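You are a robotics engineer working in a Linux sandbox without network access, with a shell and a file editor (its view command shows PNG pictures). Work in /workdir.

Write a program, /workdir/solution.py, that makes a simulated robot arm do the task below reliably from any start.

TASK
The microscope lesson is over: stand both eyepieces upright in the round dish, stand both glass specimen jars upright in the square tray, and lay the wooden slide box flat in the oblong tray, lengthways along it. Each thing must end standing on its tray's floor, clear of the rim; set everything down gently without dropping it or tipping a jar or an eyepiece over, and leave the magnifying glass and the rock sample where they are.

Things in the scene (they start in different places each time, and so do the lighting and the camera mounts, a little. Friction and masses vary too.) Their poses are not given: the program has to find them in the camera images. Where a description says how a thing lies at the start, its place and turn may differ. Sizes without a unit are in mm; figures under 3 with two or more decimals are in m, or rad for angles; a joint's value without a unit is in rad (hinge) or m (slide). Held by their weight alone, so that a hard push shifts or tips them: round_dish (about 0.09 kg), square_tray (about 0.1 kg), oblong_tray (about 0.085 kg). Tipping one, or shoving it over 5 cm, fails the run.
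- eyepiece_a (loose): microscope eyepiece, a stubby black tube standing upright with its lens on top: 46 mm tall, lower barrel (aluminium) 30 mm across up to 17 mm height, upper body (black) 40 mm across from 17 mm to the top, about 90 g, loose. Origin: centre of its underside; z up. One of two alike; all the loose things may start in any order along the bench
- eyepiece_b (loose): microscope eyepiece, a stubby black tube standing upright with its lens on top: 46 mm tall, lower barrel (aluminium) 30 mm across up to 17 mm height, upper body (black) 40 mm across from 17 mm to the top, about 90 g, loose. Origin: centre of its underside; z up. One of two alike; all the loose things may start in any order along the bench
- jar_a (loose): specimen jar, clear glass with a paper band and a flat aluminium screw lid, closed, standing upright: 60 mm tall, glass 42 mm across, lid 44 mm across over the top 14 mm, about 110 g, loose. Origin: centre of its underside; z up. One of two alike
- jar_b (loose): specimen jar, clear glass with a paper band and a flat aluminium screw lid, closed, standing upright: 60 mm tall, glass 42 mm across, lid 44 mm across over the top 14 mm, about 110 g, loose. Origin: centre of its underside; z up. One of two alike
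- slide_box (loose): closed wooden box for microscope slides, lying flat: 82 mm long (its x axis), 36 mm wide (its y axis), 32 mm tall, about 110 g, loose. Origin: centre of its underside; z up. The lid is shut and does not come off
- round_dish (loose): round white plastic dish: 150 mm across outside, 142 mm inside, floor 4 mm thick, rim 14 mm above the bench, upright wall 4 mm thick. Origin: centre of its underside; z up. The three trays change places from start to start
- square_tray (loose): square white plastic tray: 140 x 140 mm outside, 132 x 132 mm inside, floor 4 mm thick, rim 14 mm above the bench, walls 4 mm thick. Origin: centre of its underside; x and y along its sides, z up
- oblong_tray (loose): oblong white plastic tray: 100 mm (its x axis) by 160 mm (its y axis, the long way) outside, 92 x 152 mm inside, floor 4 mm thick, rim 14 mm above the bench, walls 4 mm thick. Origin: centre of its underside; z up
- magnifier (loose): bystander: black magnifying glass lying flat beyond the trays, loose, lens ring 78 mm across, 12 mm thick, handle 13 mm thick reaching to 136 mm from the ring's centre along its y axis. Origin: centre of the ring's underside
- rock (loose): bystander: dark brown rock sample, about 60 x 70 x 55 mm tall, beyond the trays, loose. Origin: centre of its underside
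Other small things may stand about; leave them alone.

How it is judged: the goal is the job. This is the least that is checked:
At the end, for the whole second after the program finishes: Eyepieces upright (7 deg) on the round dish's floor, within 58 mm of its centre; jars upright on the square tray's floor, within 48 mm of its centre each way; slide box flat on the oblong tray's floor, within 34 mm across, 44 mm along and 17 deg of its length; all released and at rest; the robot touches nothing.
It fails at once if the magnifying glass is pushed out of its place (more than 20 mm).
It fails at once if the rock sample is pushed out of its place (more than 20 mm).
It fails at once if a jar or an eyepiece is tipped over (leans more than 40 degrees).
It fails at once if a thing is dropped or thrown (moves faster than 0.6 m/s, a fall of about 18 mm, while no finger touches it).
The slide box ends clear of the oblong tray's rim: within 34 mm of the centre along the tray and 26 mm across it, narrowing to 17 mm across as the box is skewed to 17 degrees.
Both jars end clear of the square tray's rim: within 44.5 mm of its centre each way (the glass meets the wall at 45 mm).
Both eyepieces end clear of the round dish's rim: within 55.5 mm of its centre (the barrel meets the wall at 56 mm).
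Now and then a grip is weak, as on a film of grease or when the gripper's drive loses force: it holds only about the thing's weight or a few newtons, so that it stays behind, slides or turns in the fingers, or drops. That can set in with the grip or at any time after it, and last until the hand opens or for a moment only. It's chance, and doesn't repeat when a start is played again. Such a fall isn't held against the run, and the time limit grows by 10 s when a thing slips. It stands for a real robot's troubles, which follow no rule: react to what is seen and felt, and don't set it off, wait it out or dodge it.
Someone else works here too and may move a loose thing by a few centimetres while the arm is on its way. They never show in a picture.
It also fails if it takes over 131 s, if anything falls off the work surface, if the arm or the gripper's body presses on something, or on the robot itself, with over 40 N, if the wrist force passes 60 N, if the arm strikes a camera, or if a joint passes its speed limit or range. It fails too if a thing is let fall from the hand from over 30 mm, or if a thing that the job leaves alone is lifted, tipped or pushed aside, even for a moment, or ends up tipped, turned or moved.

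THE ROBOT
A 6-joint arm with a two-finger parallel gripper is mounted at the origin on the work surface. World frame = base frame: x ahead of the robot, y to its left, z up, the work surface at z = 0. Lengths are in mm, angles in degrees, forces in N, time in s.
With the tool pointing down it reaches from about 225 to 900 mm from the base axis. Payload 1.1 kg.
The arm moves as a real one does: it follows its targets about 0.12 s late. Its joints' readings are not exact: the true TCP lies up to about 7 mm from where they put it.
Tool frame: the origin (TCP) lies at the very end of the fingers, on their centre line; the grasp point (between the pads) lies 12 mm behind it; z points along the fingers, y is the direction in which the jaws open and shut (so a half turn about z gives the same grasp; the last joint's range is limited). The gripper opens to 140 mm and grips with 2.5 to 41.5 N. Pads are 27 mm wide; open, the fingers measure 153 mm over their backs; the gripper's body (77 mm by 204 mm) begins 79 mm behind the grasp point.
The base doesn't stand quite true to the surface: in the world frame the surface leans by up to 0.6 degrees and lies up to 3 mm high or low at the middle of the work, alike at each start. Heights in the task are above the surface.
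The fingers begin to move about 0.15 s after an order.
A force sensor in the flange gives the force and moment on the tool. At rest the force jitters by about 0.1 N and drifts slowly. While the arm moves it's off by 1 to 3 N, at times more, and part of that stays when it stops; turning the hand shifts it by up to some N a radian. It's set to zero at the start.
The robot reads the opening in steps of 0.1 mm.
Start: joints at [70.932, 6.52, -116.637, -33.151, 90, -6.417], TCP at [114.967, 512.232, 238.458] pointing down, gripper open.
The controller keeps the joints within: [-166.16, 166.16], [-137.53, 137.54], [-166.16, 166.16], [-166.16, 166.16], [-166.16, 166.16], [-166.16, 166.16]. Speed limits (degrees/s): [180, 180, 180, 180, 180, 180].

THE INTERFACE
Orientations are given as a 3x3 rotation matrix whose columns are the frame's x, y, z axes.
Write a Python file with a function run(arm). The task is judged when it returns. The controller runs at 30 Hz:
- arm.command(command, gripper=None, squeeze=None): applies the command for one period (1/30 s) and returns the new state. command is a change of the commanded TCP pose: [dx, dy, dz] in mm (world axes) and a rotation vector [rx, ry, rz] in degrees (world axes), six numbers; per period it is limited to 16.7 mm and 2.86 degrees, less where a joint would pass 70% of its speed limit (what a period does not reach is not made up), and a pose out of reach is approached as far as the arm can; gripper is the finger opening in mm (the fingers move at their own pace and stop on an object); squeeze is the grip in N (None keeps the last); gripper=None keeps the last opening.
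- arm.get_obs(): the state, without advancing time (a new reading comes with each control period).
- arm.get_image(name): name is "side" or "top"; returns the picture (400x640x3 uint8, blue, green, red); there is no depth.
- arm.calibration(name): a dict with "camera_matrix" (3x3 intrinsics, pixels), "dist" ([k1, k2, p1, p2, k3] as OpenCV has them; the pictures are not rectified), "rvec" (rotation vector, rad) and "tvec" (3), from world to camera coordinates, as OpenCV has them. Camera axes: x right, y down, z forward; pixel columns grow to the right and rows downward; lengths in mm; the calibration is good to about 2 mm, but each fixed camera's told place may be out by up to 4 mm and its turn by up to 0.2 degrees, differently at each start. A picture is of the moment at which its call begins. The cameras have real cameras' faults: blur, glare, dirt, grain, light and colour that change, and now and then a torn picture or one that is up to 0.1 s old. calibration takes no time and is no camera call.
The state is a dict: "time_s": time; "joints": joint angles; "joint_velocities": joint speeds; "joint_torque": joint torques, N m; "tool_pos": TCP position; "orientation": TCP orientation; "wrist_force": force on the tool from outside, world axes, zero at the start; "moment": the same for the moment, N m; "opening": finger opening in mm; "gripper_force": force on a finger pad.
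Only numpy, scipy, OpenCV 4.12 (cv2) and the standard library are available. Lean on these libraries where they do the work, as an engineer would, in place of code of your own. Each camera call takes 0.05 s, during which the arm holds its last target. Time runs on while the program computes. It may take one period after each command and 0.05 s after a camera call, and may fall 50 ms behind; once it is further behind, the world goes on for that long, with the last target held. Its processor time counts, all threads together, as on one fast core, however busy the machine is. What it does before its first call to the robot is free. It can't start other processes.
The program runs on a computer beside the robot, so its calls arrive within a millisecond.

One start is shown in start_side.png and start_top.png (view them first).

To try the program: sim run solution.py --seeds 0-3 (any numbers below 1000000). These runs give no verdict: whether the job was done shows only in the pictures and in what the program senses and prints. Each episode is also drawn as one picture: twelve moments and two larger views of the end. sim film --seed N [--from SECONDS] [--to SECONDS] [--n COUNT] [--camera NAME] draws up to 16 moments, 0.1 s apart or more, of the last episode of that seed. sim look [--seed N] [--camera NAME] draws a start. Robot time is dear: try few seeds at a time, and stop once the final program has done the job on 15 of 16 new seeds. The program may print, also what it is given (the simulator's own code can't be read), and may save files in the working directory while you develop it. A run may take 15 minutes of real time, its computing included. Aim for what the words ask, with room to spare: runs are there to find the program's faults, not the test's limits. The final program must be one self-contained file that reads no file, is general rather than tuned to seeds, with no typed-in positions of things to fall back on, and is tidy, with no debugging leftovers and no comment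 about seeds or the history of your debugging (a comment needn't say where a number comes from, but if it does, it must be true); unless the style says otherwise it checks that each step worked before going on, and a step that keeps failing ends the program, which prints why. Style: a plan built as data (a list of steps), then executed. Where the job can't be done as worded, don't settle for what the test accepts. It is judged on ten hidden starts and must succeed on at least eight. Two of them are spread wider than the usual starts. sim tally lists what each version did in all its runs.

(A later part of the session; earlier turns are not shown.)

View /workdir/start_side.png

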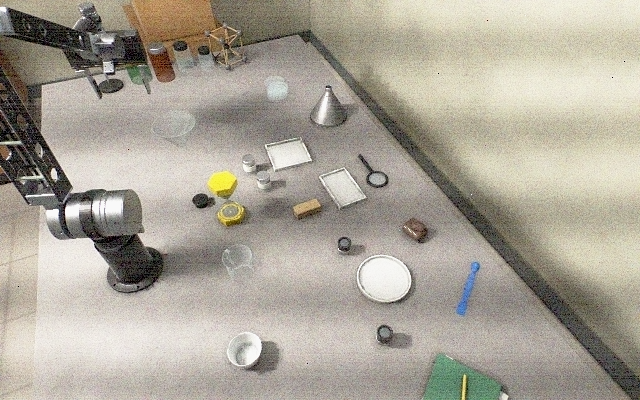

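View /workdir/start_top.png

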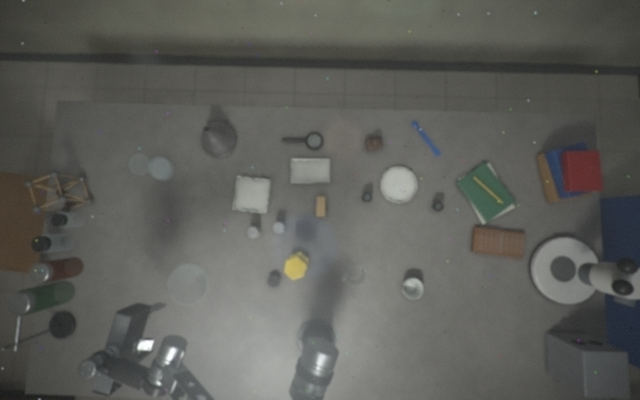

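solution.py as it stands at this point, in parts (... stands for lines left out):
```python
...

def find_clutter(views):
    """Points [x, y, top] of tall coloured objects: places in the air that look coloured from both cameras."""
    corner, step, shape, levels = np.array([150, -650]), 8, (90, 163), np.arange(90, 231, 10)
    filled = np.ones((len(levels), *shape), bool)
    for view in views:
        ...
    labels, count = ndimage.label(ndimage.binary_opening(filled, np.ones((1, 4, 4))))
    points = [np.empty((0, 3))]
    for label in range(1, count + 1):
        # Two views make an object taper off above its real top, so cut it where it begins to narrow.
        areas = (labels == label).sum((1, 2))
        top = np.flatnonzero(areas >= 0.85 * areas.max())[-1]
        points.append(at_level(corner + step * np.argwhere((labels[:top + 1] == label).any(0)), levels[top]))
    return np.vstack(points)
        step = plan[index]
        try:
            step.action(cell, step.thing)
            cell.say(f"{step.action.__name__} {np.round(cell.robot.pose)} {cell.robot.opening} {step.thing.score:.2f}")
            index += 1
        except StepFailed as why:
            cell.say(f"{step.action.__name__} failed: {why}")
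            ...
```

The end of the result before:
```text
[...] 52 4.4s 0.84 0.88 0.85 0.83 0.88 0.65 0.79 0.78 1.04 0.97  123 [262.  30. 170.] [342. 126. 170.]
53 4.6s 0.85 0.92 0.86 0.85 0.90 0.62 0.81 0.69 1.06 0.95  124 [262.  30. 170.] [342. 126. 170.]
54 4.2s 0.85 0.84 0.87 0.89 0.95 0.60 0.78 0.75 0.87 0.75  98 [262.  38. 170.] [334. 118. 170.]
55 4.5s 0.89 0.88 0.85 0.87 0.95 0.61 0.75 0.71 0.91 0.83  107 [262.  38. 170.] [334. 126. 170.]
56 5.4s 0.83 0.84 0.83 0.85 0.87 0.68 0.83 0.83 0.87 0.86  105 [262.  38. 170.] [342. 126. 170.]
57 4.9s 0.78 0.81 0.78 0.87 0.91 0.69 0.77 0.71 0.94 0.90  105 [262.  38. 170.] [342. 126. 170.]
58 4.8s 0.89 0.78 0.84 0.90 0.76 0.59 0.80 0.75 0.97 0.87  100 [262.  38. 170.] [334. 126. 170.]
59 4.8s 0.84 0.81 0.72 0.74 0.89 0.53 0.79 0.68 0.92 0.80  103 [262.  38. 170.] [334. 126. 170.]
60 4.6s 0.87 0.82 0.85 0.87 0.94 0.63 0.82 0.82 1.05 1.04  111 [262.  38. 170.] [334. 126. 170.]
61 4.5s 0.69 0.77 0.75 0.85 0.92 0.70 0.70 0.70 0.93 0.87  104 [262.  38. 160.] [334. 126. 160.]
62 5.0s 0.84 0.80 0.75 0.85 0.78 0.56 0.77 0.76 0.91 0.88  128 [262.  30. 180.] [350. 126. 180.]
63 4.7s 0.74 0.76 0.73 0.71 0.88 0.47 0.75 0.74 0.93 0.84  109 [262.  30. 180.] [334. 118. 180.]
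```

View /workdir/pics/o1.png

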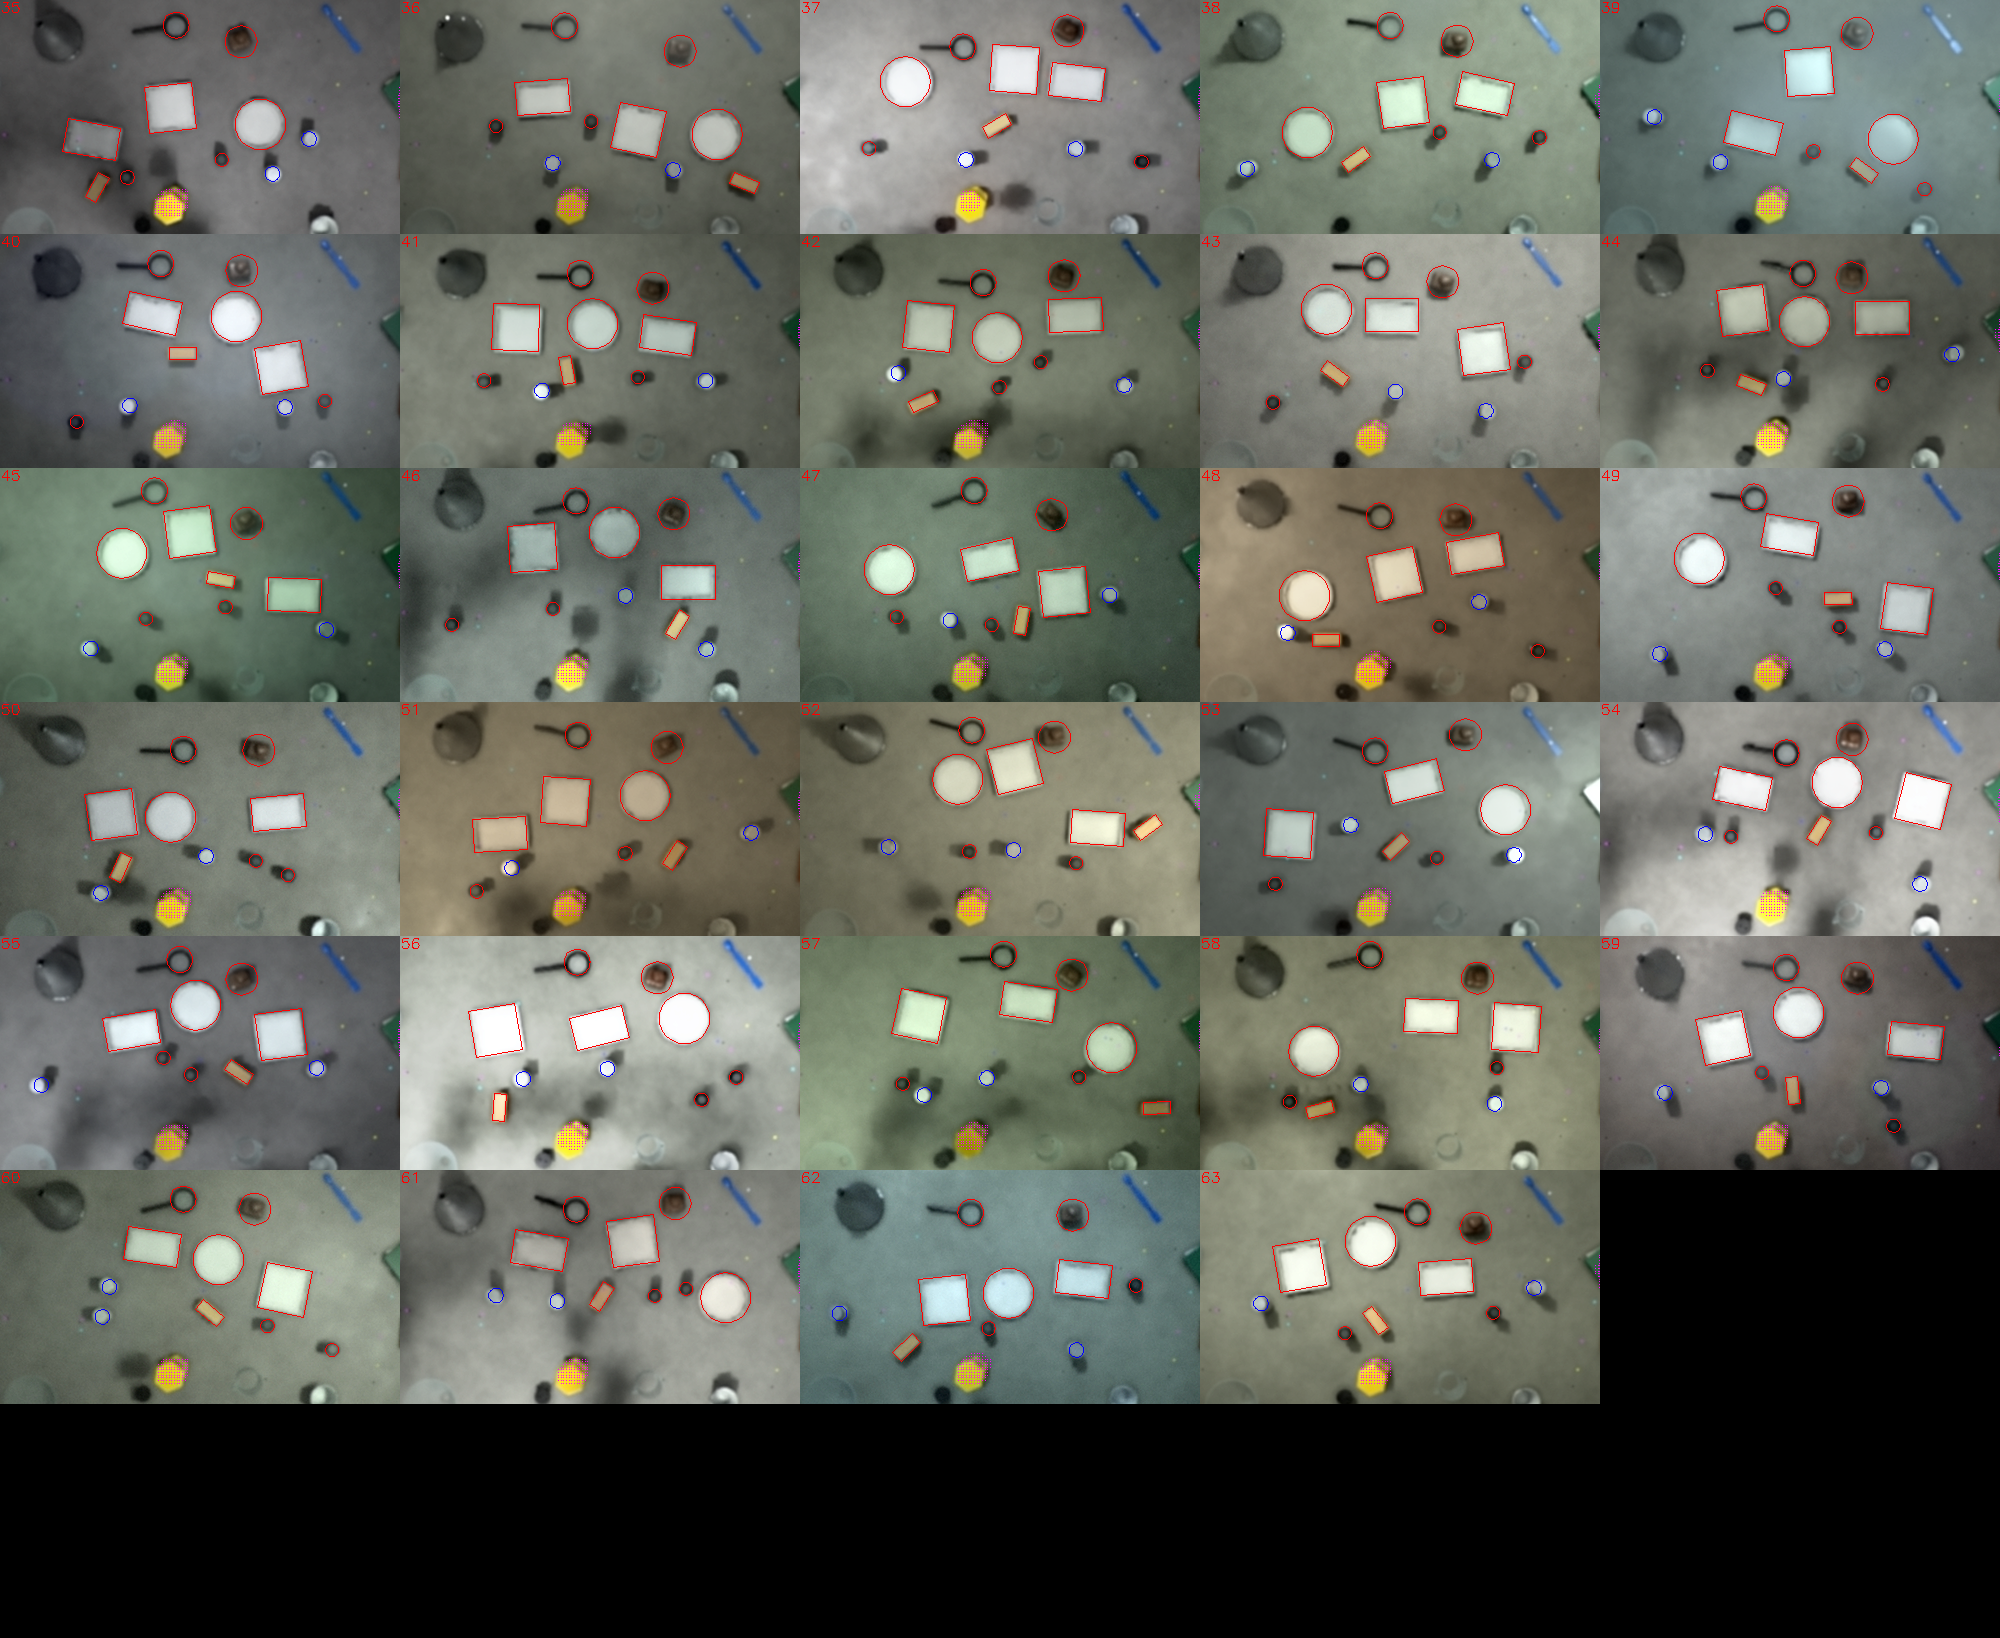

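```bash
cd /workdir; sed -i 's/np.array(\[150, -650\]), 8, (90, 163)/np.array([150, -560]), 8, (90, 141)/; s/areas >= 0.85 \* areas.max()/areas >= 0.6 * areas.max()/; s/so cut it where it begins to narrow/so cut it where it has clearly narrowed/' solution.py
cat > dev.py <<'E'
import sys,pickle,time,numpy as np
sys.path.insert(0,'/workdir')
import solution as S
class Wrap:
    def __init__(s,a): s.a=a; s.log=[]; s.pics=[]
    def command(s,c,**k):
        o=s.a.command(c,**k); s.log.append((o,list(c),k)); return o
    def get_obs(s): return s.a.get_obs()
    def calibration(s,n): return s.a.calibration(n)
    def get_image(s,n):
        im=s.a.get_image(n); s.pics.append((len(s.log),n,im)); return im
def run(arm):
    w=Wrap(arm); name='/workdir/data/r%d.pkl'%(arm.calibration('top')['tvec'][2]*1000%1e6); print(name)
    try: S.run(w)
    finally: pickle.dump((w.log,w.pics,{c:arm.calibration(c) for c in('side','top')}),open(name,'wb'))
E
time sim run dev.py --seeds 0-1
```

```text
seed 0: ran (75.45 s, 4.18 s of it while the program computed)
  peaks (forces smoothed over 0.04 s; joint_speed as a share of its limit): {'wrist_N': 3.02, 'joint_speed': 0.5}
  printed:
    /workdir/data/r113786.pkl
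       5.5 s  approach [460. 430.  90.  80.] 87.936 0.95
       8.9 s  grip [460. 430.  33.  80.] 43.263999999999996 0.95
       9.8 s  lift [460. 430.  80.  80.] 43.263999999999996 0.95
      13.4 s  carry [ 663. -107.   80.   80.] 43.263999999999996 0.95
      16.3 s  landed True at -0.9
      16.3 s  set_down [ 663. -107.   36.   80.] 43.263999999999996 0.95
      17.8 s  release [ 663. -107.   90.   80.] 66.048 0.95
      19.5 s  approach [405. 191.  90.  70.] 83.968 0.60
      23.2 s  grip [405. 191.  20.  70.] 39.552 0.60
      24.2 s  lift [405. 191.  66.  70.] 39.552 0.60
      26.2 s  carry [616. 368.  66.  70.] 39.552 0.60
      28.9 s  landed True at 0.5
      28.9 s  set_down [616. 368.  25.  70.] 39.552 0.60
      30.5 s  release [616. 368.  90.  70.] 61.952 0.60
      32.0 s  approach [540.  68.  90. 120.] 71.936 0.88
      36.2 s  grip [500.  68.  11. 120.] 35.968 0.88
      37.1 s  lift [500.  68.  52. 120.] 35.968 0.88
      38.3 s  carry [616.  82.  52.  96.] 35.968 0.88
      41.0 s  landed True at 0.2
      41.0 s  set_down [616.  82.  15.  96.] 35.968 0.88
      42.5 s  release [616.  82.  90.  96.] 57.984 0.88
      43.7 s  approach [480. -37.  90. 100.] 83.968 0.68
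      47.3 s  grip [480. -37.  20. 100.] 39.552 0.68
      48.3 s  lift [480. -37.  66. 100.] 39.552 0.68
      50.7 s  carry [584. 312.  66.  60.] 39.552 0.68
      53.5 s  landed True at 0.7
      53.5 s  set_down [584. 312.  25.  60.] 39.552 0.68
      55.0 s  release [584. 312.  90.  60.] 61.952 0.68
      57.4 s  approach [ 395. -314.   90.   60.] 87.936 0.88
      61.5 s  grip [ 355. -314.   33.   60.] 43.392 0.88
      62.5 s  lift [ 355. -314.   80.   60.] 43.392 0.88
      64.7 s  carry [ 621. -157.   80.   50.] 43.392 0.88
      67.8 s  landed True at -0.3
      67.8 s  set_down [ 621. -157.   37.   50.] 43.392 0.88
      69.3 s  release [ 621. -157.   90.   50.] 66.048 0.88
      72.8 s  slide box: True [ 1. -0.] from its tray's centre, 0.75 [0. 2.]
      72.8 s  eyepiece: True [13. 30.] from its tray's centre, 0.64 [-3.  2.]
      72.8 s  eyepiece: True [-19. -27.] from its tray's centre, 0.63 [-3.  1.]
      72.8 s  jar: False [-26. -23.] from its tray's centre, 0.50 [-3.  0.]
      72.8 s  jar: True [22. 25.] from its tray's centre, 0.51 [-1.  2.]
      72.8 s  done: everything is in its tray
seed 1: stopped at 88.77 s: the program stopped with an error, or used up its computing time (88.77 s, 8.5 s of it while the program computed)
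  peaks (forces smoothed over 0.04 s; joint_speed as a share of its limit): {'wrist_N': 3.92, 'joint_speed': 0.44}
  printed:
    Traceback (most recent call last):
      File "/workdir/dev.py", line 15, in run
        finally: pickle.dump((w.log,w.pics,{c:arm.calibration(c) for c in('side','top')}),open(name,'wb'))
                 ~~~~~~~~~~~^^^^^^^^^^^^^^^^^^^^^^^^^^^^^^^^^^^^^^^^^^^^^^^^^^^^^^^^^^^^^^^^^^^^^^^^^^^^^^
    OSError: [Errno 27] File too large
    /workdir/data/r132599.pkl
       7.8 s  approach [485. 437.  90.  80.] 87.936 1.01
      11.3 s  grip [485. 437.  33.  80.] 43.263999999999996 1.01
      12.2 s  lift [485. 437.  80.  80.] 43.263999999999996 1.01
      15.7 s  carry [ 528. -123.   80.   80.] 43.263999999999996 1.01
      18.8 s  landed True at -0.9
      18.8 s  set_down [ 528. -123.   36.   80.] 43.263999999999996 1.01
      20.3 s  release [ 528. -123.   90.   80.] 66.048 1.01
      22.3 s  approach [400. 194.  90.  78.] 80.0 0.89
      26.1 s  grip [400. 194.  11.  78.] 35.968 0.89
      26.5 s  lift failed: the slide box slipped from the fingers
      28.6 s  the slide box has moved by [-18.   4.]
      31.0 s  approach [382. 197.  90.  80.] 80.0 0.87
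      34.8 s  grip [382. 197.  11.  80.] 35.968 0.87
      35.6 s  lift [382. 197.  52.  80.] 35.968 0.87
      39.3 s  carry [550. 108.  52.  98.] 35.968 0.87
      42.2 s  landed True at 0.1
      42.2 s  set_down [550. 108.  15.  98.] 35.968 0.87
      43.7 s  release [550. 108.  90.  98.] 57.984 0.87
      44.8 s  approach [453.  55.  90. 130.] 87.936 0.86
      49.3 s  grip [425.  27.  33. 130.] 43.392 0.86
      50.2 s  lift [425.  27.  80. 130.] 43.392 0.86
      51.5 s  carry [472. -89.  80. 120.] 43.392 0.86
      54.7 s  landed True at 0.2
      54.7 s  set_down [472. -89.  37. 120.] 43.392 0.86
      56.1 s  release [472. -89.  90. 120.] 66.048 0.86
      58.2 s  approach [ 528. -250.   90.   20.] 83.968 0.73
      61.9 s  grip [ 528. -250.   20.   20.] 39.552 0.73
      62.9 s  lift [ 528. -250.   66.   20.] 39.552 0.73
      64.7 s  carry [710. -96.  66.  -0.] 39.552 0.73
      67.6 s  landed True at -0.1
      67.6 s  set_down [710. -96.  24.  -0.] 39.552 0.73
      69.1 s  release [710. -96.  90.  -0.] 61.952 0.73
      70.5 s  approach [ 493. -253.   90.   -0.] 83.968 0.74
      75.0 s  grip [ 453. -253.   20.    0.] 39.552 0.74
      76.0 s  lift [ 453. -253.   66.    0.] 39.68 0.74
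      79.4 s  carry [ 654. -128.   66.   30.] 39.68 0.74
      82.4 s  landed True at 0.0
      82.4 s  set_down [ 654. -128.   24.   30.] 39.68 0.74
      83.9 s  release [ 654. -128.   90.   30.] 61.952 0.74
      87.4 s  slide box: True [2. 3.] from its tray's centre, 0.84 [-3.  2.]
      87.4 s  eyepiece: True [23. 22.] from its tray's centre, 0.64 [-5.  6.]
      87.4 s  eyepiece: True [-30. -10.] from its tray's centre, 0.70 [-2.  6.]
      87.4 s  jar: True [ 21. -20.] from its tray's centre, 0.54 [-3.  2.]
      87.4 s  jar: True [-24.  24.] from its tray's centre, 0.50 [-1.  1.]
      87.4 s  done: everything is in its tray
seed 0 drawn, picture: /workdir/pics/film_67_0.png
seed 1 drawn, picture: /workdir/pics/film_67_1.png
2 run

real	2m23.921s
user	0m0.040s
sys	0m0.004s
```

View /workdir/pics/film_67_1.png

```bash
cd /workdir; sim film --seed 1 --from 25.4 --to 27 --n 16; python3 - <<'E'
import pickle,numpy as np,cv2
np.set_printoptions(precision=2,suppress=True,linewidth=200)
log,pics,cal=pickle.load(open('data/r113786.pkl','rb'))
for o,c,k in log:
    if 7.2<o['time_s']<9.9 or 15.6<o['time_s']<16.4: print(round(o['time_s'],2),o['tool_pos'],o['wrist_force'],round(o['opening'],1),round(o['gripper_force'],1),k)
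T=[]
for n in('side','top'):
    im=np.mean([p[2] for p in pics if p[1]==n][-5:],0).astype(np.uint8)
    T.append(cv2.resize(im[110:260,240:440] if n=='side' else im[100:250,200:400],None,fx=4,fy=4,interpolation=cv2.INTER_CUBIC))
cv2.imwrite('pics/t.png',np.hstack(T))
E
```

View /workdir/pics/t.png

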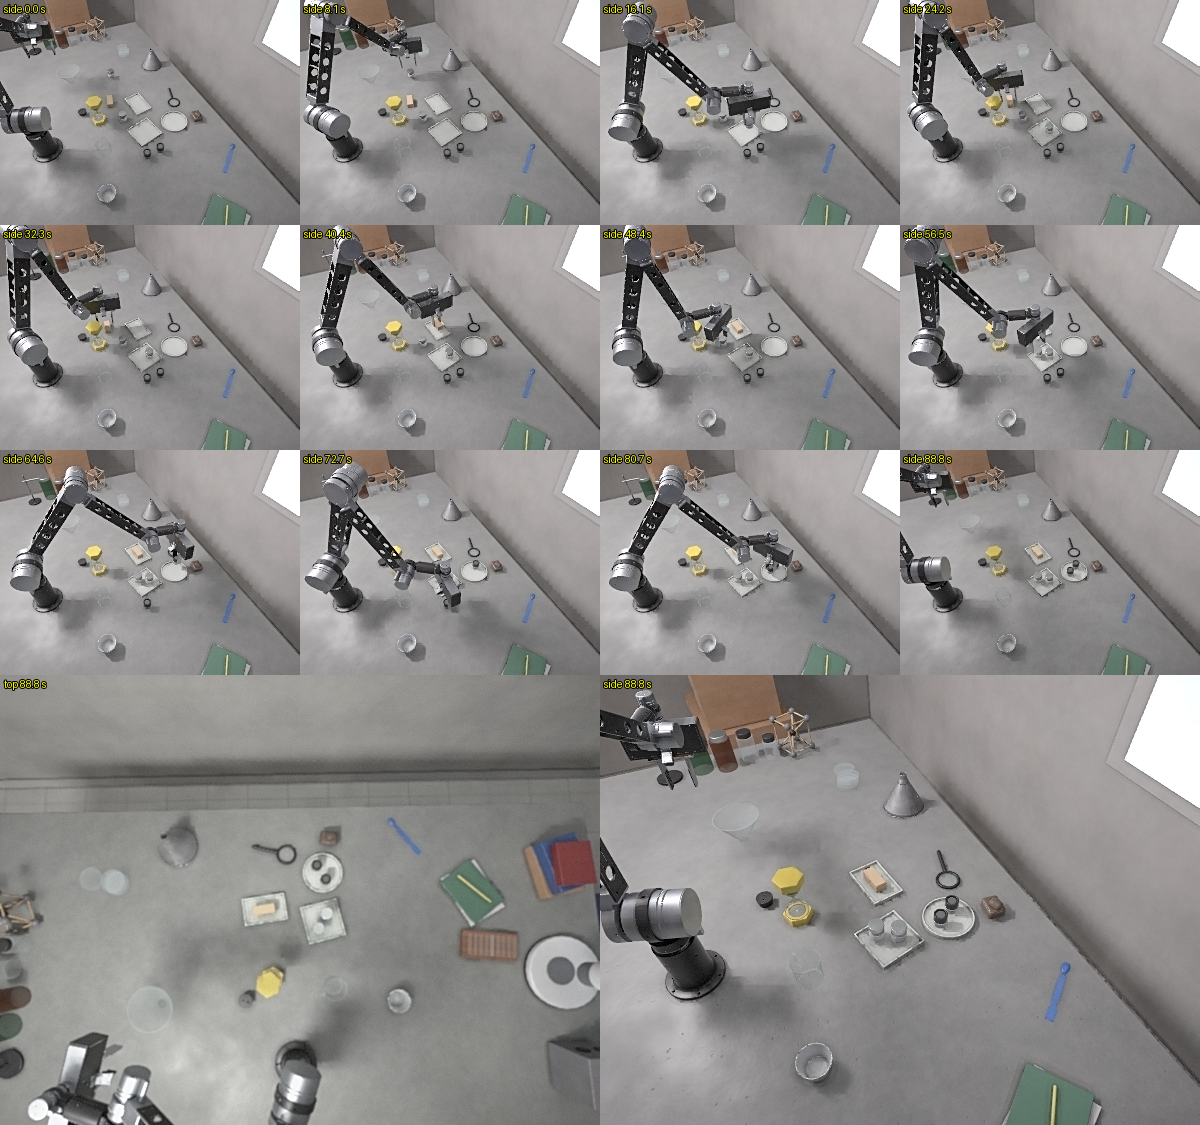

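```text
picture: /workdir/pics/part_0_1.png
7.22 [460.   430.16  44.49] [-0.24  0.41  0.33] 87.9 0.0 {}
7.26 [459.97 430.14  42.75] [-0.45  0.61  0.02] 87.9 0.0 {}
7.29 [459.96 430.13  41.05] [-0.8   0.02  0.05] 87.9 0.0 {}
7.33 [459.96 430.13  39.39] [0.17 0.28 0.35] 87.9 0.0 {}
7.36 [459.94 430.11  37.79] [-0.12  0.1   0.64] 87.9 0.0 {}
7.39 [459.89 430.07  36.34] [-0.53  0.43  1.2 ] 87.9 0.0 {}
7.42 [459.82 430.02  35.11] [-0.79  0.45  0.11] 87.9 0.0 {}
7.46 [459.76 429.97  34.21] [-0.41  0.48  0.1 ] 87.9 0.0 {}
7.49 [459.73 429.94  33.67] [-0.22  0.3   0.39] 87.9 0.0 {}
7.53 [459.76 429.97  33.47] [-0.07  0.32  0.17] 87.9 0.0 {}
7.56 [459.83 430.03  33.51] [0.03 0.32 0.34] 87.9 0.0 {}
7.59 [459.9  430.09  33.57] [-0.03  0.36  0.38] 87.9 0.0 {'gripper': np.float64(86.14510344827588), 'squeeze': 20}
7.62 [459.92 430.1   33.58] [-0.13  0.42  0.06] 87.9 0.0 {'gripper': np.float64(84.35420689655173), 'squeeze': 20}
7.66 [459.93 430.1   33.59] [-0.04  0.48  0.31] 87.9 0.0 {'gripper': np.float64(82.5633103448276), 'squeeze': 20}
7.69 [459.93 430.11  33.59] [0.16 0.53 0.34] 87.9 0.0 {'gripper': np.float64(80.77241379310345), 'squeeze': 20}
7.72 [459.93 430.11  33.59] [-0.18  0.28  0.35] 87.4 0.0 {'gripper': np.float64(78.98151724137932), 'squeeze': 20}
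7.76 [459.94 430.11  33.59] [0.01 0.48 0.24] 86.3 0.0 {'gripper': np.float64(77.19062068965518), 'squeeze': 20}
7.79 [459.93 430.11  33.59] [0.04 0.41 0.17] 84.7 0.0 {'gripper': np.float64(75.39972413793105), 'squeeze': 20}
7.83 [459.94 430.11  33.59] [-0.05  0.37  0.26] 83.1 0.0 {'gripper': np.float64(73.6088275862069), 'squeeze': 20}
7.86 [459.93 430.11  33.59] [-0.08  0.29  0.3 ] 81.4 0.0 {'gripper': np.float64(71.81793103448277), 'squeeze': 20}
7.89 [459.94 430.11  33.6 ] [0.08 0.33 0.32] 79.6 0.0 {'gripper': np.float64(70.02703448275862), 'squeeze': 20}
7.92 [459.94 430.11  33.59] [-0.02  0.42  0.39] 77.8 0.0 {'gripper': np.float64(68.23613793103449), 'squeeze': 20}
7.96 [459.93 430.11  33.59] [-0.06  0.33  0.33] 76.2 0.0 {'gripper': np.float64(66.44524137931035), 'squeeze': 20}
7.99 [459.94 430.11  33.59] [-0.03  0.25  0.26] 74.4 0.0 {'gripper': np.float64(64.65434482758621), 'squeeze': 20}
8.03 [459.94 430.11  33.59] [0.02 0.2  0.34] 72.6 0.0 {'gripper': np.float64(62.86344827586207), 'squeeze': 20}
8.06 [459.94 430.11  33.6 ] [0.05 0.34 0.2 ] 70.8 0.0 {'gripper': np.float64(61.07255172413794), 'squeeze': 20}
8.09 [459.94 430.11  33.6 ] [-0.02  0.48  0.37] 69.0 0.0 {'gripper': np.float64(59.28165517241379), 'squeeze': 20}
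8.12 [459.93 430.11  33.59] [-0.06  0.38  0.28] 67.2 0.0 {'gripper': np.float64(57.49075862068966), 'squeeze': 20}
8.16 [459.93 430.11  33.59] [0.01 0.33 0.32] 65.4 0.0 {'gripper': np.float64(55.69986206896552), 'squeeze': 20}
8.19 [459.93 430.11  33.59] [0.06 0.42 0.48] 63.6 0.0 {'gripper': np.float64(53.908965517241384), 'squeeze': 20}
8.22 [459.93 430.11  33.59] [0.06 0.24 0.4 ] 61.8 0.0 {'gripper': np.float64(52.118068965517246), 'squeeze': 20}
8.26 [459.93 430.11  33.59] [0.24 0.38 0.39] 60.0 0.0 {'gripper': np.float64(50.32717241379311), 'squeeze': 20}
8.29 [459.93 430.11  33.59] [0.01 0.45 0.21] 58.2 0.0 {'gripper': np.float64(48.53627586206897), 'squeeze': 20}
8.32 [459.94 430.11  33.6 ] [0.01 0.13 0.28] 56.4 0.0 {'gripper': np.float64(46.74537931034483), 'squeeze': 20}
8.36 [459.94 430.11  33.59] [-0.02  0.24  0.31] 54.7 0.0 {'gripper': np.float64(44.95448275862069), 'squeeze': 20}
8.39 [459.93 430.11  33.59] [-0.08  0.24  0.33] 52.9 0.0 {'gripper': np.float64(43.163586206896554), 'squeeze': 20}
8.43 [459.94 430.11  33.59] [0.09 0.33 0.21] 51.1 0.0 {'gripper': np.float64(41.372689655172415), 'squeeze': 20}
8.46 [459.94 430.11  33.6 ] [0.07 0.47 0.32] 49.3 0.0 {'gripper': np.float64(39.58179310344828), 'squeeze': 20}
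8.49 [459.98 430.09  33.61] [0.24 0.36 0.27] 47.5 0.0 {'gripper': np.float64(37.79089655172414), 'squeeze': 20}
8.53 [459.99 430.09  33.61] [-0.09  0.58  0.26] 45.7 0.0 {'gripper': np.float64(36.0), 'squeeze': 20}
8.56 [459.96 430.1   33.61] [-0.06  0.08  0.62] 43.9 0.7 {}
8.59 [459.95 430.09  33.61] [-0.1   0.46 -0.22] 43.3 20.0 {}
8.62 [459.95 430.09  33.61] [-0.01  0.19 -0.35] 43.3 20.0 {}
8.66 [459.95 430.09  33.61] [-0.14  0.3  -0.45] 43.3 20.0 {}
8.69 [459.95 430.08  33.61] [-0.14  0.37 -0.22] 43.3 20.0 {}
8.72 [459.95 430.09  33.61] [ 0.01  0.34 -0.3 ] 43.3 20.0 {}
8.76 [459.95 430.09  33.61] [-0.06  0.43 -0.22] 43.3 20.0 {}
8.79 [459.95 430.09  33.61] [-0.02  0.32 -0.32] 43.3 20.0 {'gripper': 0}
8.82 [459.94 430.08  33.62] [-0.12  0.36 -0.86] 43.3 20.0 {'gripper': 0}
8.86 [459.94 430.08  33.63] [-0.09  0.28 -1.1 ] 43.3 20.0 {'gripper': 0}
8.89 [459.95 430.08  33.64] [-0.17  0.34 -0.8 ] 43.3 20.0 {}
8.93 [459.95 430.08  33.66] [-0.2   0.26 -0.78] 43.3 20.0 {}
8.96 [459.98 430.1   33.8 ] [-0.2  -0.04 -1.17] 43.3 20.0 {}
8.99 [460.03 430.15  34.21] [-0.25 -0.05 -0.73] 43.3 20.0 {}
9.03 [459.9  430.04  34.93] [-0.45 -0.08 -1.23] 43.3 20.0 {}
9.06 [459.65 429.85  36.14] [-1.1  -0.19 -1.77] 43.3 20.0 {}
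9.09 [459.45 429.69  37.93] [-1.04 -0.42 -1.51] 43.3 20.0 {}
9.12 [459.32 429.6   40.21] [-0.25 -0.01 -1.32] 43.3 20.0 {}
9.16 [459.35 429.62  42.86] [ 0.    0.22 -1.62] 43.3 20.0 {}
9.19 [459.5  429.73  45.73] [-0.18 -0.97 -1.8 ] 43.3 20.0 {}
9.22 [459.7  429.89  48.69] [-0.94 -0.11 -2.44] 43.3 20.0 {}
9.26 [459.89 430.03  51.61] [-0.19  0.05 -1.29] 43.3 20.0 {}
9.29 [460.02 430.14  54.45] [ 0.2  -0.08 -2.19] 43.3 20.0 {}
9.32 [460.1  430.2   57.18] [ 0.13  0.36 -1.66] 43.3 20.0 {}
9.36 [460.13 430.23  59.83] [-0.    0.76 -1.67] 43.3 20.0 {}
9.39 [460.12 430.24  62.42] [-1.24 -0.01 -1.25] 43.3 20.0 {}
9.43 [460.11 430.24  64.97] [-0.4   0.34 -0.72] 43.3 20.0 {}
9.46 [460.09 430.23  67.52] [-0.43 -0.31 -1.19] 43.3 20.0 {}
9.49 [460.07 430.21  70.06] [-1.    0.26 -1.44] 43.3 20.0 {}
9.53 [460.07 430.21  72.61] [-0.34  0.37 -2.  ] 43.3 20.0 {}
9.56 [460.11 430.24  75.11] [-0.06  0.07 -1.71] 43.3 20.0 {}
9.59 [460.21 430.32  77.42] [ 0.51 -0.16 -0.68] 43.3 20.0 {}
9.62 [460.38 430.45  79.34] [ 0.71  0.16 -0.67] 43.3 20.0 {}
9.66 [460.52 430.56  80.66] [-0.   -0.59 -0.73] 43.3 20.0 {}
9.69 [460.56 430.59  81.35] [-0.11 -0.05 -1.15] 43.3 20.0 {}
9.72 [460.48 430.53  81.5 ] [-0.47 -0.1  -1.64] 43.3 20.0 {}
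9.76 [460.32 430.4   81.35] [-0.22 -0.2  -1.78] 43.3 20.0 {}
9.79 [460.25 430.35  81.3 ] [-0.49  0.05 -1.6 ] 43.3 20.0 {}
9.82 [460.22 430.33  81.27] [-0.23 -0.22 -1.73] 43.3 20.0 {}
9.86 [460.22 430.33  81.28] [-0.58 -0.1  -1.58] 43.3 20.0 {}
9.89 [460.21 430.32  81.27] [-0.59 -0.31 -1.57] 43.3 20.0 {}
15.62 [ 663.44 -107.18   42.57] [ 0.3   0.26 -0.67] 43.3 20.0 {}
15.66 [ 663.44 -107.18   42.26] [ 0.37 -0.03 -1.12] 43.3 20.0 {}
15.69 [ 663.43 -107.17   41.95] [ 0.02  0.07 -0.98] 43.3 20.0 {}
15.72 [ 663.43 -107.17   41.64] [ 0.24  0.26 -0.56] 43.3 20.0 {}
15.76 [ 663.43 -107.17   41.34] [ 0.39  0.32 -0.69] 43.3 20.0 {}
15.79 [ 663.43 -107.17   41.03] [ 0.18  0.46 -0.92] 43.3 20.0 {}
15.82 [ 663.43 -107.17   40.72] [-0.26  0.31 -0.87] 43.3 20.0 {}
15.86 [ 663.42 -107.17   40.42] [-0.35  0.33 -0.86] 43.3 20.0 {}
15.89 [ 663.42 -107.17   40.12] [-0.22  0.31 -0.8 ] 43.3 20.0 {}
15.93 [ 663.42 -107.17   39.82] [-0.25  0.55 -1.13] 43.3 20.0 {}
15.96 [ 663.42 -107.17   39.52] [-0.34  0.53 -0.82] 43.3 20.0 {}
15.99 [ 663.43 -107.17   39.22] [-0.62  0.41 -0.53] 43.3 20.0 {}
16.02 [ 663.45 -107.16   38.94] [-0.27  0.55  0.23] 43.3 20.0 {}
16.06 [ 663.65 -107.24   38.9 ] [-0.64  0.31  2.8 ] 43.3 20.0 {}
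16.09 [ 663.83 -107.28   38.89] [-1.02  0.65  3.49] 43.3 20.0 {}
16.12 [ 663.86 -107.29   38.9 ] [-1.08  0.57  2.93] 43.3 20.0 {}
16.16 [ 663.85 -107.29   38.91] [-0.98  0.62  2.13] 43.3 20.0 {}
16.19 [ 663.85 -107.28   38.91] [-0.81  0.57  2.02] 43.3 20.0 {}
16.23 [ 663.84 -107.28   38.91] [-0.45  0.39  2.11] 43.3 20.0 {}
16.26 [ 663.83 -107.28   38.91] [-0.22  0.42  2.4 ] 43.3 20.0 {}
16.29 [ 663.81 -107.28   38.92] [0.06 0.15 1.96] 43.3 20.0 {}
16.32 [ 663.75 -107.26   38.91] [-0.03  0.19  2.03] 43.3 20.0 {}
16.36 [ 663.69 -107.24   38.91] [0.08 0.17 1.91] 43.3 20.0 {'gripper': np.float64(45.79022222222222), 'squeeze': 20}
16.39 [ 663.64 -107.23   38.91] [-0.23  0.08  1.82] 43.3 20.0 {'gripper': np.float64(48.31644444444444), 'squeeze': 20}
```

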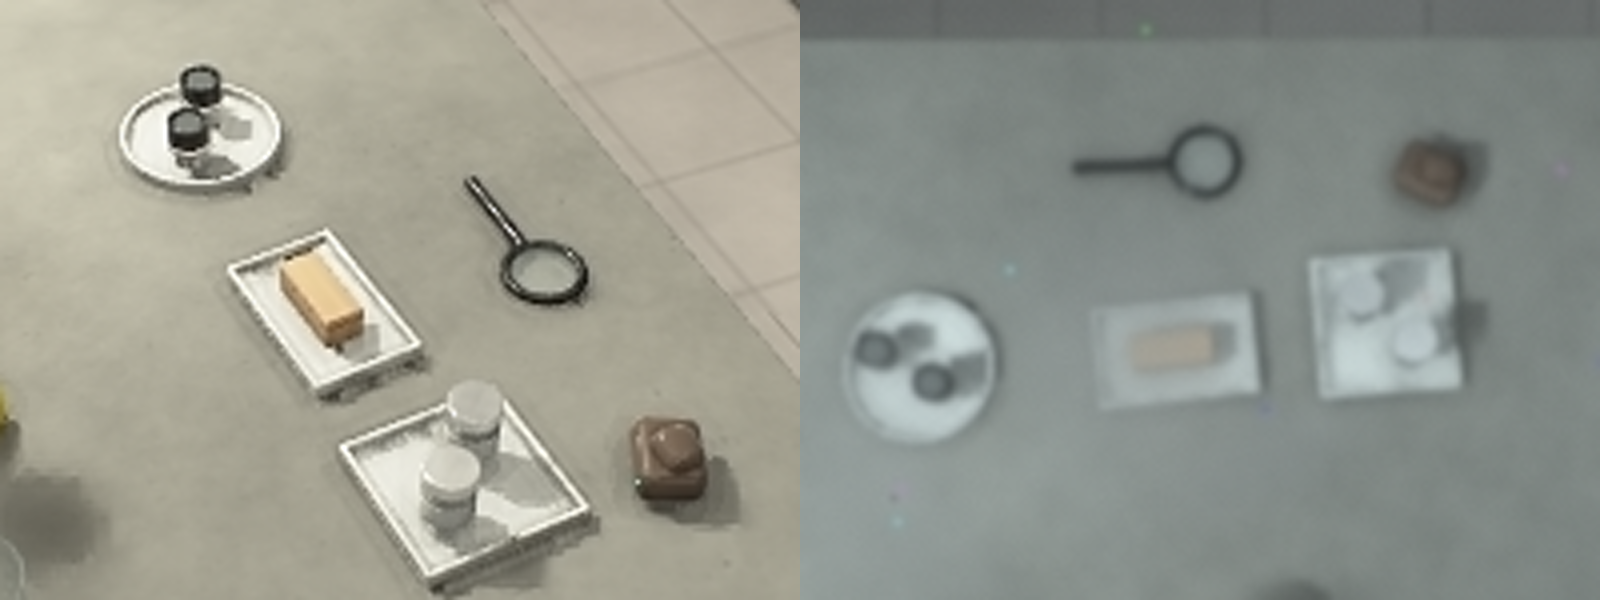

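View /workdir/pics/part_0_1.png

```bash
cd /workdir; rm data/r132599.pkl; python3 - <<'E'
s=open('dev.py').read()
s=s.replace("im=s.a.get_image(n); s.pics.append((len(s.log),n,im)); return im","return s.a.get_image(n)")
s=s.replace("    try: S.run(w)","""    init=S.View.__init__
    def keep(self,cam,pic,hid):
        init(self,cam,pic,hid); w.pics.append((arm.get_obs()['time_s'],cam.name,np.uint8(pic),hid,cam.centre,cam.rotation))
    S.View.__init__=keep
    try: S.run(w)""")
open('dev.py','w').write(s)
s=open('solution.py').read()
s=s.replace('''            cell.say(f"{step.action.__name__} {np.round(cell.robot.pose)} {cell.robot.opening} {step.thing.score:.2f}")
''','''            if step.action is Workcell.grip: cell.say(f"grip {step.thing.kind.name} {np.round(cell.robot.pose)} {cell.robot.opening:.1f} {step.thing.score:.2f}")
''')
open('solution.py','w').write(s)
E
time sim run dev.py --seeds 2-7
```

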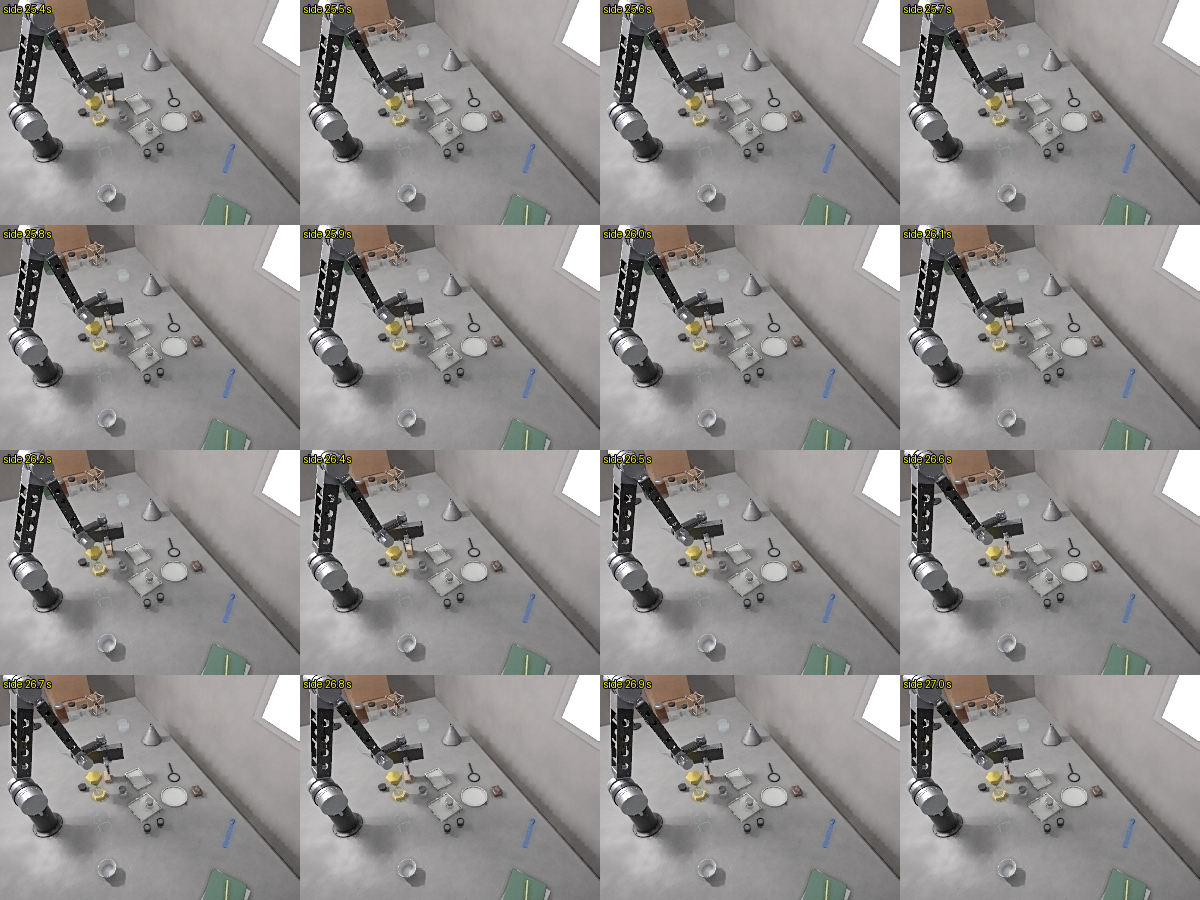

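```text
seed 2: ran (74.71 s, 4.33 s of it while the program computed)
  peaks (forces smoothed over 0.04 s; joint_speed as a share of its limit): {'wrist_N': 3.84, 'joint_speed': 0.51}; upsets: ['eyepiece_a was moved 19 mm at 5.0 s']
  printed:
    /workdir/data/r137323.pkl
       5.7 s  the eyepiece has moved by [ 16. -10.]
      10.4 s  grip eyepiece [587. 379.  20.  80.] 39.6 0.72
      15.7 s  landed True at -0.4
      22.0 s  grip eyepiece [353. 288.  20.  80.] 39.6 0.77
      27.7 s  landed True at 0.1
      35.1 s  grip jar [ 454. -102.   33.    0.] 43.4 0.85
      40.8 s  landed True at 0.3
      47.6 s  grip jar [ 427. -232.   33.    0.] 43.4 0.84
      53.2 s  landed True at 0.2
      60.5 s  grip slide box [ 392. -484.   11.   78.] 36.0 0.94
      67.6 s  landed True at -0.9
      72.1 s  slide box: True [-2. -3.] from its tray's centre, 0.80 [ 3. -2.]
      72.1 s  eyepiece: True [-31.   3.] from its tray's centre, 0.70 [1. 3.]
      72.1 s  eyepiece: True [34.  2.] from its tray's centre, 0.70 [2. 2.]
      72.1 s  jar: False [-17.  23.] from its tray's centre, 0.57 [1. 6.]
      72.1 s  jar: False [ 31. -20.] from its tray's centre, 0.61 [-1.  8.]
      72.1 s  done: everything is in its tray
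seed 3: ran (74.22 s, 4.88 s of it while the program computed)
  peaks (forces smoothed over 0.04 s; joint_speed as a share of its limit): {'wrist_N': 3.11, 'joint_speed': 0.33}; upsets: ['eyepiece_a was moved 25 mm at 24.6 s']
  printed:
    /workdir/data/r154827.pkl
       9.9 s  grip slide box [498. 422.  11.  28.] 36.5 0.93
      15.9 s  landed True at -0.4
      22.2 s  grip jar [410. 191.  33.  80.] 43.4 0.93
      28.6 s  landed True at 2.9
      31.2 s  the eyepiece has moved by [-13.  21.]
      34.7 s  grip jar [ 498. -125.   33.   80.] 43.4 0.87
      39.9 s  landed True at 0.2
      46.1 s  grip eyepiece [ 446. -227.   20.  100.] 39.6 0.71
      52.5 s  landed True at 0.1
      59.8 s  grip eyepiece [ 501. -479.   20.   90.] 39.6 0.77
      67.2 s  landed True at -0.8
      71.6 s  slide box: True [5. 2.] from its tray's centre, 0.75 [-3.  4.]
      71.6 s  eyepiece: True [ -2. -36.] from its tray's centre, 0.66 [-2. -4.]
      71.6 s  eyepiece: True [-2. 29.] from its tray's centre, 0.62 [-2. -3.]
      71.6 s  jar: False [ 23. -18.] from its tray's centre, 0.41 [-1.  5.]
      71.6 s  jar: True [-23.  24.] from its tray's centre, 0.58 [0. 1.]
      71.6 s  done: everything is in its tray
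seed 4: ran (77.44 s, 5.84 s of it while the program computed)
  peaks (forces smoothed over 0.04 s; joint_speed as a share of its limit): {'wrist_N': 3.0, 'joint_speed': 0.34}
  printed:
    /workdir/data/r135343.pkl
      10.2 s  grip eyepiece [398. 344.  20.  80.] 39.6 0.71
      16.4 s  landed True at -0.2
      23.2 s  grip eyepiece [407. 179.  20.  70.] 39.6 0.68
      29.1 s  landed True at 0.3
      37.1 s  grip slide box [ 496. -100.   11.   38.] 36.0 0.77
      42.6 s  landed True at 0.3
      49.5 s  grip jar [ 472. -239.   33.   60.] 43.4 0.90
      55.7 s  landed True at -0.0
      62.4 s  grip jar [ 405. -287.   33.   60.] 43.4 0.91
      68.8 s  landed True at -0.1
      73.8 s  slide box: True [5. 5.] from its tray's centre, 0.78 [-4.  6.]
      73.8 s  eyepiece: True [22. 20.] from its tray's centre, 0.59 [-6.  4.]
      73.8 s  eyepiece: True [-33. -13.] from its tray's centre, 0.72 [-5.  3.]
      73.8 s  jar: True [-27. -22.] from its tray's centre, 0.76 [-4.  1.]
      73.8 s  jar: True [17. 24.] from its tray's centre, 0.75 [-6.  1.]
      73.8 s  done: everything is in its tray
seed 5: ran (80.9 s, 5.63 s of it while the program computed)
  peaks (forces smoothed over 0.04 s; joint_speed as a share of its limit): {'wrist_N': 6.22, 'joint_speed': 0.34}
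  printed:
    /workdir/data/r131094.pkl
      10.0 s  grip eyepiece [453. 356.  20.  80.] 39.6 0.72
      15.3 s  landed True at -0.1
      21.3 s  grip jar [482. 232.  33.  80.] 43.4 0.78
      27.1 s  landed True at -0.1
      33.5 s  grip eyepiece [444. -44.  20.  80.] 39.8 0.64
      34.0 s  lift failed: the eyepiece slipped from the fingers
      36.2 s  the eyepiece has moved by [-15.   3.]
      41.2 s  grip eyepiece [429. -41.  20.  80.] 39.6 0.66
      46.6 s  landed True at 7.0
      54.9 s  grip slide box [ 502. -204.   11.   56.] 36.0 0.67
      60.0 s  landed True at 0.2
      66.3 s  grip jar [ 521. -421.   33.   90.] 43.3 0.86
      73.3 s  landed True at -0.8
      77.9 s  slide box: True [1. 0.] from its tray's centre, 0.79 [0. 2.]
      77.9 s  eyepiece: True [12. 30.] from its tray's centre, 0.65 [-4.  2.]
      77.9 s  eyepiece: True [-20. -28.] from its tray's centre, 0.65 [-4.  0.]
      77.9 s  jar: False [-25.  29.] from its tray's centre, 0.40 [-6. -1.]
      77.9 s  jar: False [ 24. -18.] from its tray's centre, 0.43 [-5.  2.]
      77.9 s  done: everything is in its tray
seed 6: ran (87.43 s, 6.36 s of it while the program computed)
  peaks (forces smoothed over 0.04 s; joint_speed as a share of its limit): {'wrist_N': 3.49, 'joint_speed': 0.42}
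  printed:
    /workdir/data/r136645.pkl
      10.9 s  grip eyepiece [495. 354.  20.  80.] 39.6 0.65
      16.8 s  landed True at -0.4
      23.1 s  grip jar [468. 208.  33.  80.] 43.8 0.97
      23.6 s  lift failed: the jar slipped from the fingers
      30.8 s  grip jar [464. 208.  33.  80.] 43.4 0.96
      38.5 s  landed True at 0.3
      45.6 s  grip eyepiece [457.  72.  20.  40.] 39.6 0.55
      50.8 s  landed True at 0.2
      57.1 s  grip jar [ 438. -105.   33.   30.] 43.4 0.89
      63.4 s  landed True at 0.6
      71.1 s  grip slide box [ 472. -272.   11.   16.] 36.0 0.86
      80.3 s  landed True at 0.5
      84.6 s  slide box: True [2. 4.] from its tray's centre, 0.82 [-4.  2.]
      84.6 s  eyepiece: True [-30. -14.] from its tray's centre, 0.74 [-2.  2.]
      84.6 s  eyepiece: True [25. 18.] from its tray's centre, 0.61 [-3.  2.]
      84.6 s  jar: True [-23.  28.] from its tray's centre, 0.58 [0. 5.]
      84.6 s  jar: True [ 24. -18.] from its tray's centre, 0.46 [1. 5.]
      84.6 s  done: everything is in its tray
seed 7: ran (79.22 s, 5.68 s of it while the program computed)
  peaks (forces smoothed over 0.04 s; joint_speed as a share of its limit): {'wrist_N': 2.07, 'joint_speed': 0.38}
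  printed:
    /workdir/data/r116056.pkl
      10.8 s  grip slide box [384. 309.  11. 100.] 36.0 0.87
      19.0 s  landed True at 0.1
      25.9 s  grip jar [472.  70.  33.  90.] 43.4 0.79
      31.6 s  landed True at 0.4
      38.2 s  grip jar [476. -77.  33.  90.] 43.4 0.67
      44.0 s  landed True at 0.3
      50.8 s  grip eyepiece [ 405. -187.   20.   50.] 39.6 0.77
      56.9 s  landed True at 0.1
      64.7 s  grip eyepiece [ 363. -457.   20.   50.] 39.6 0.75
      71.7 s  landed True at -0.8
      76.7 s  slide box: True [3. 2.] from its tray's centre, 0.80 [-2.  3.]
      76.7 s  eyepiece: True [11. 31.] from its tray's centre, 0.66 [-5.  3.]
      76.7 s  eyepiece: True [-22. -29.] from its tray's centre, 0.64 [-6. -1.]
      76.7 s  jar: True [18. 23.] from its tray's centre, 0.74 [-5.  0.]
      76.7 s  jar: False [-29. -24.] from its tray's centre, 0.60 [-6. -1.]
      76.7 s  done: everything is in its tray
seed 2 drawn, picture: /workdir/pics/film_73_2.png
seed 3 drawn, picture: /workdir/pics/film_73_3.png
seed 4 drawn, picture: /workdir/pics/film_73_4.png
seed 5 drawn, picture: /workdir/pics/film_73_5.png
seed 6 drawn, picture: /workdir/pics/film_73_6.png
seed 7 drawn, picture: /workdir/pics/film_73_7.png
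6 run

real	4m27.735s
user	0m0.035s
sys	0m0.011s
```

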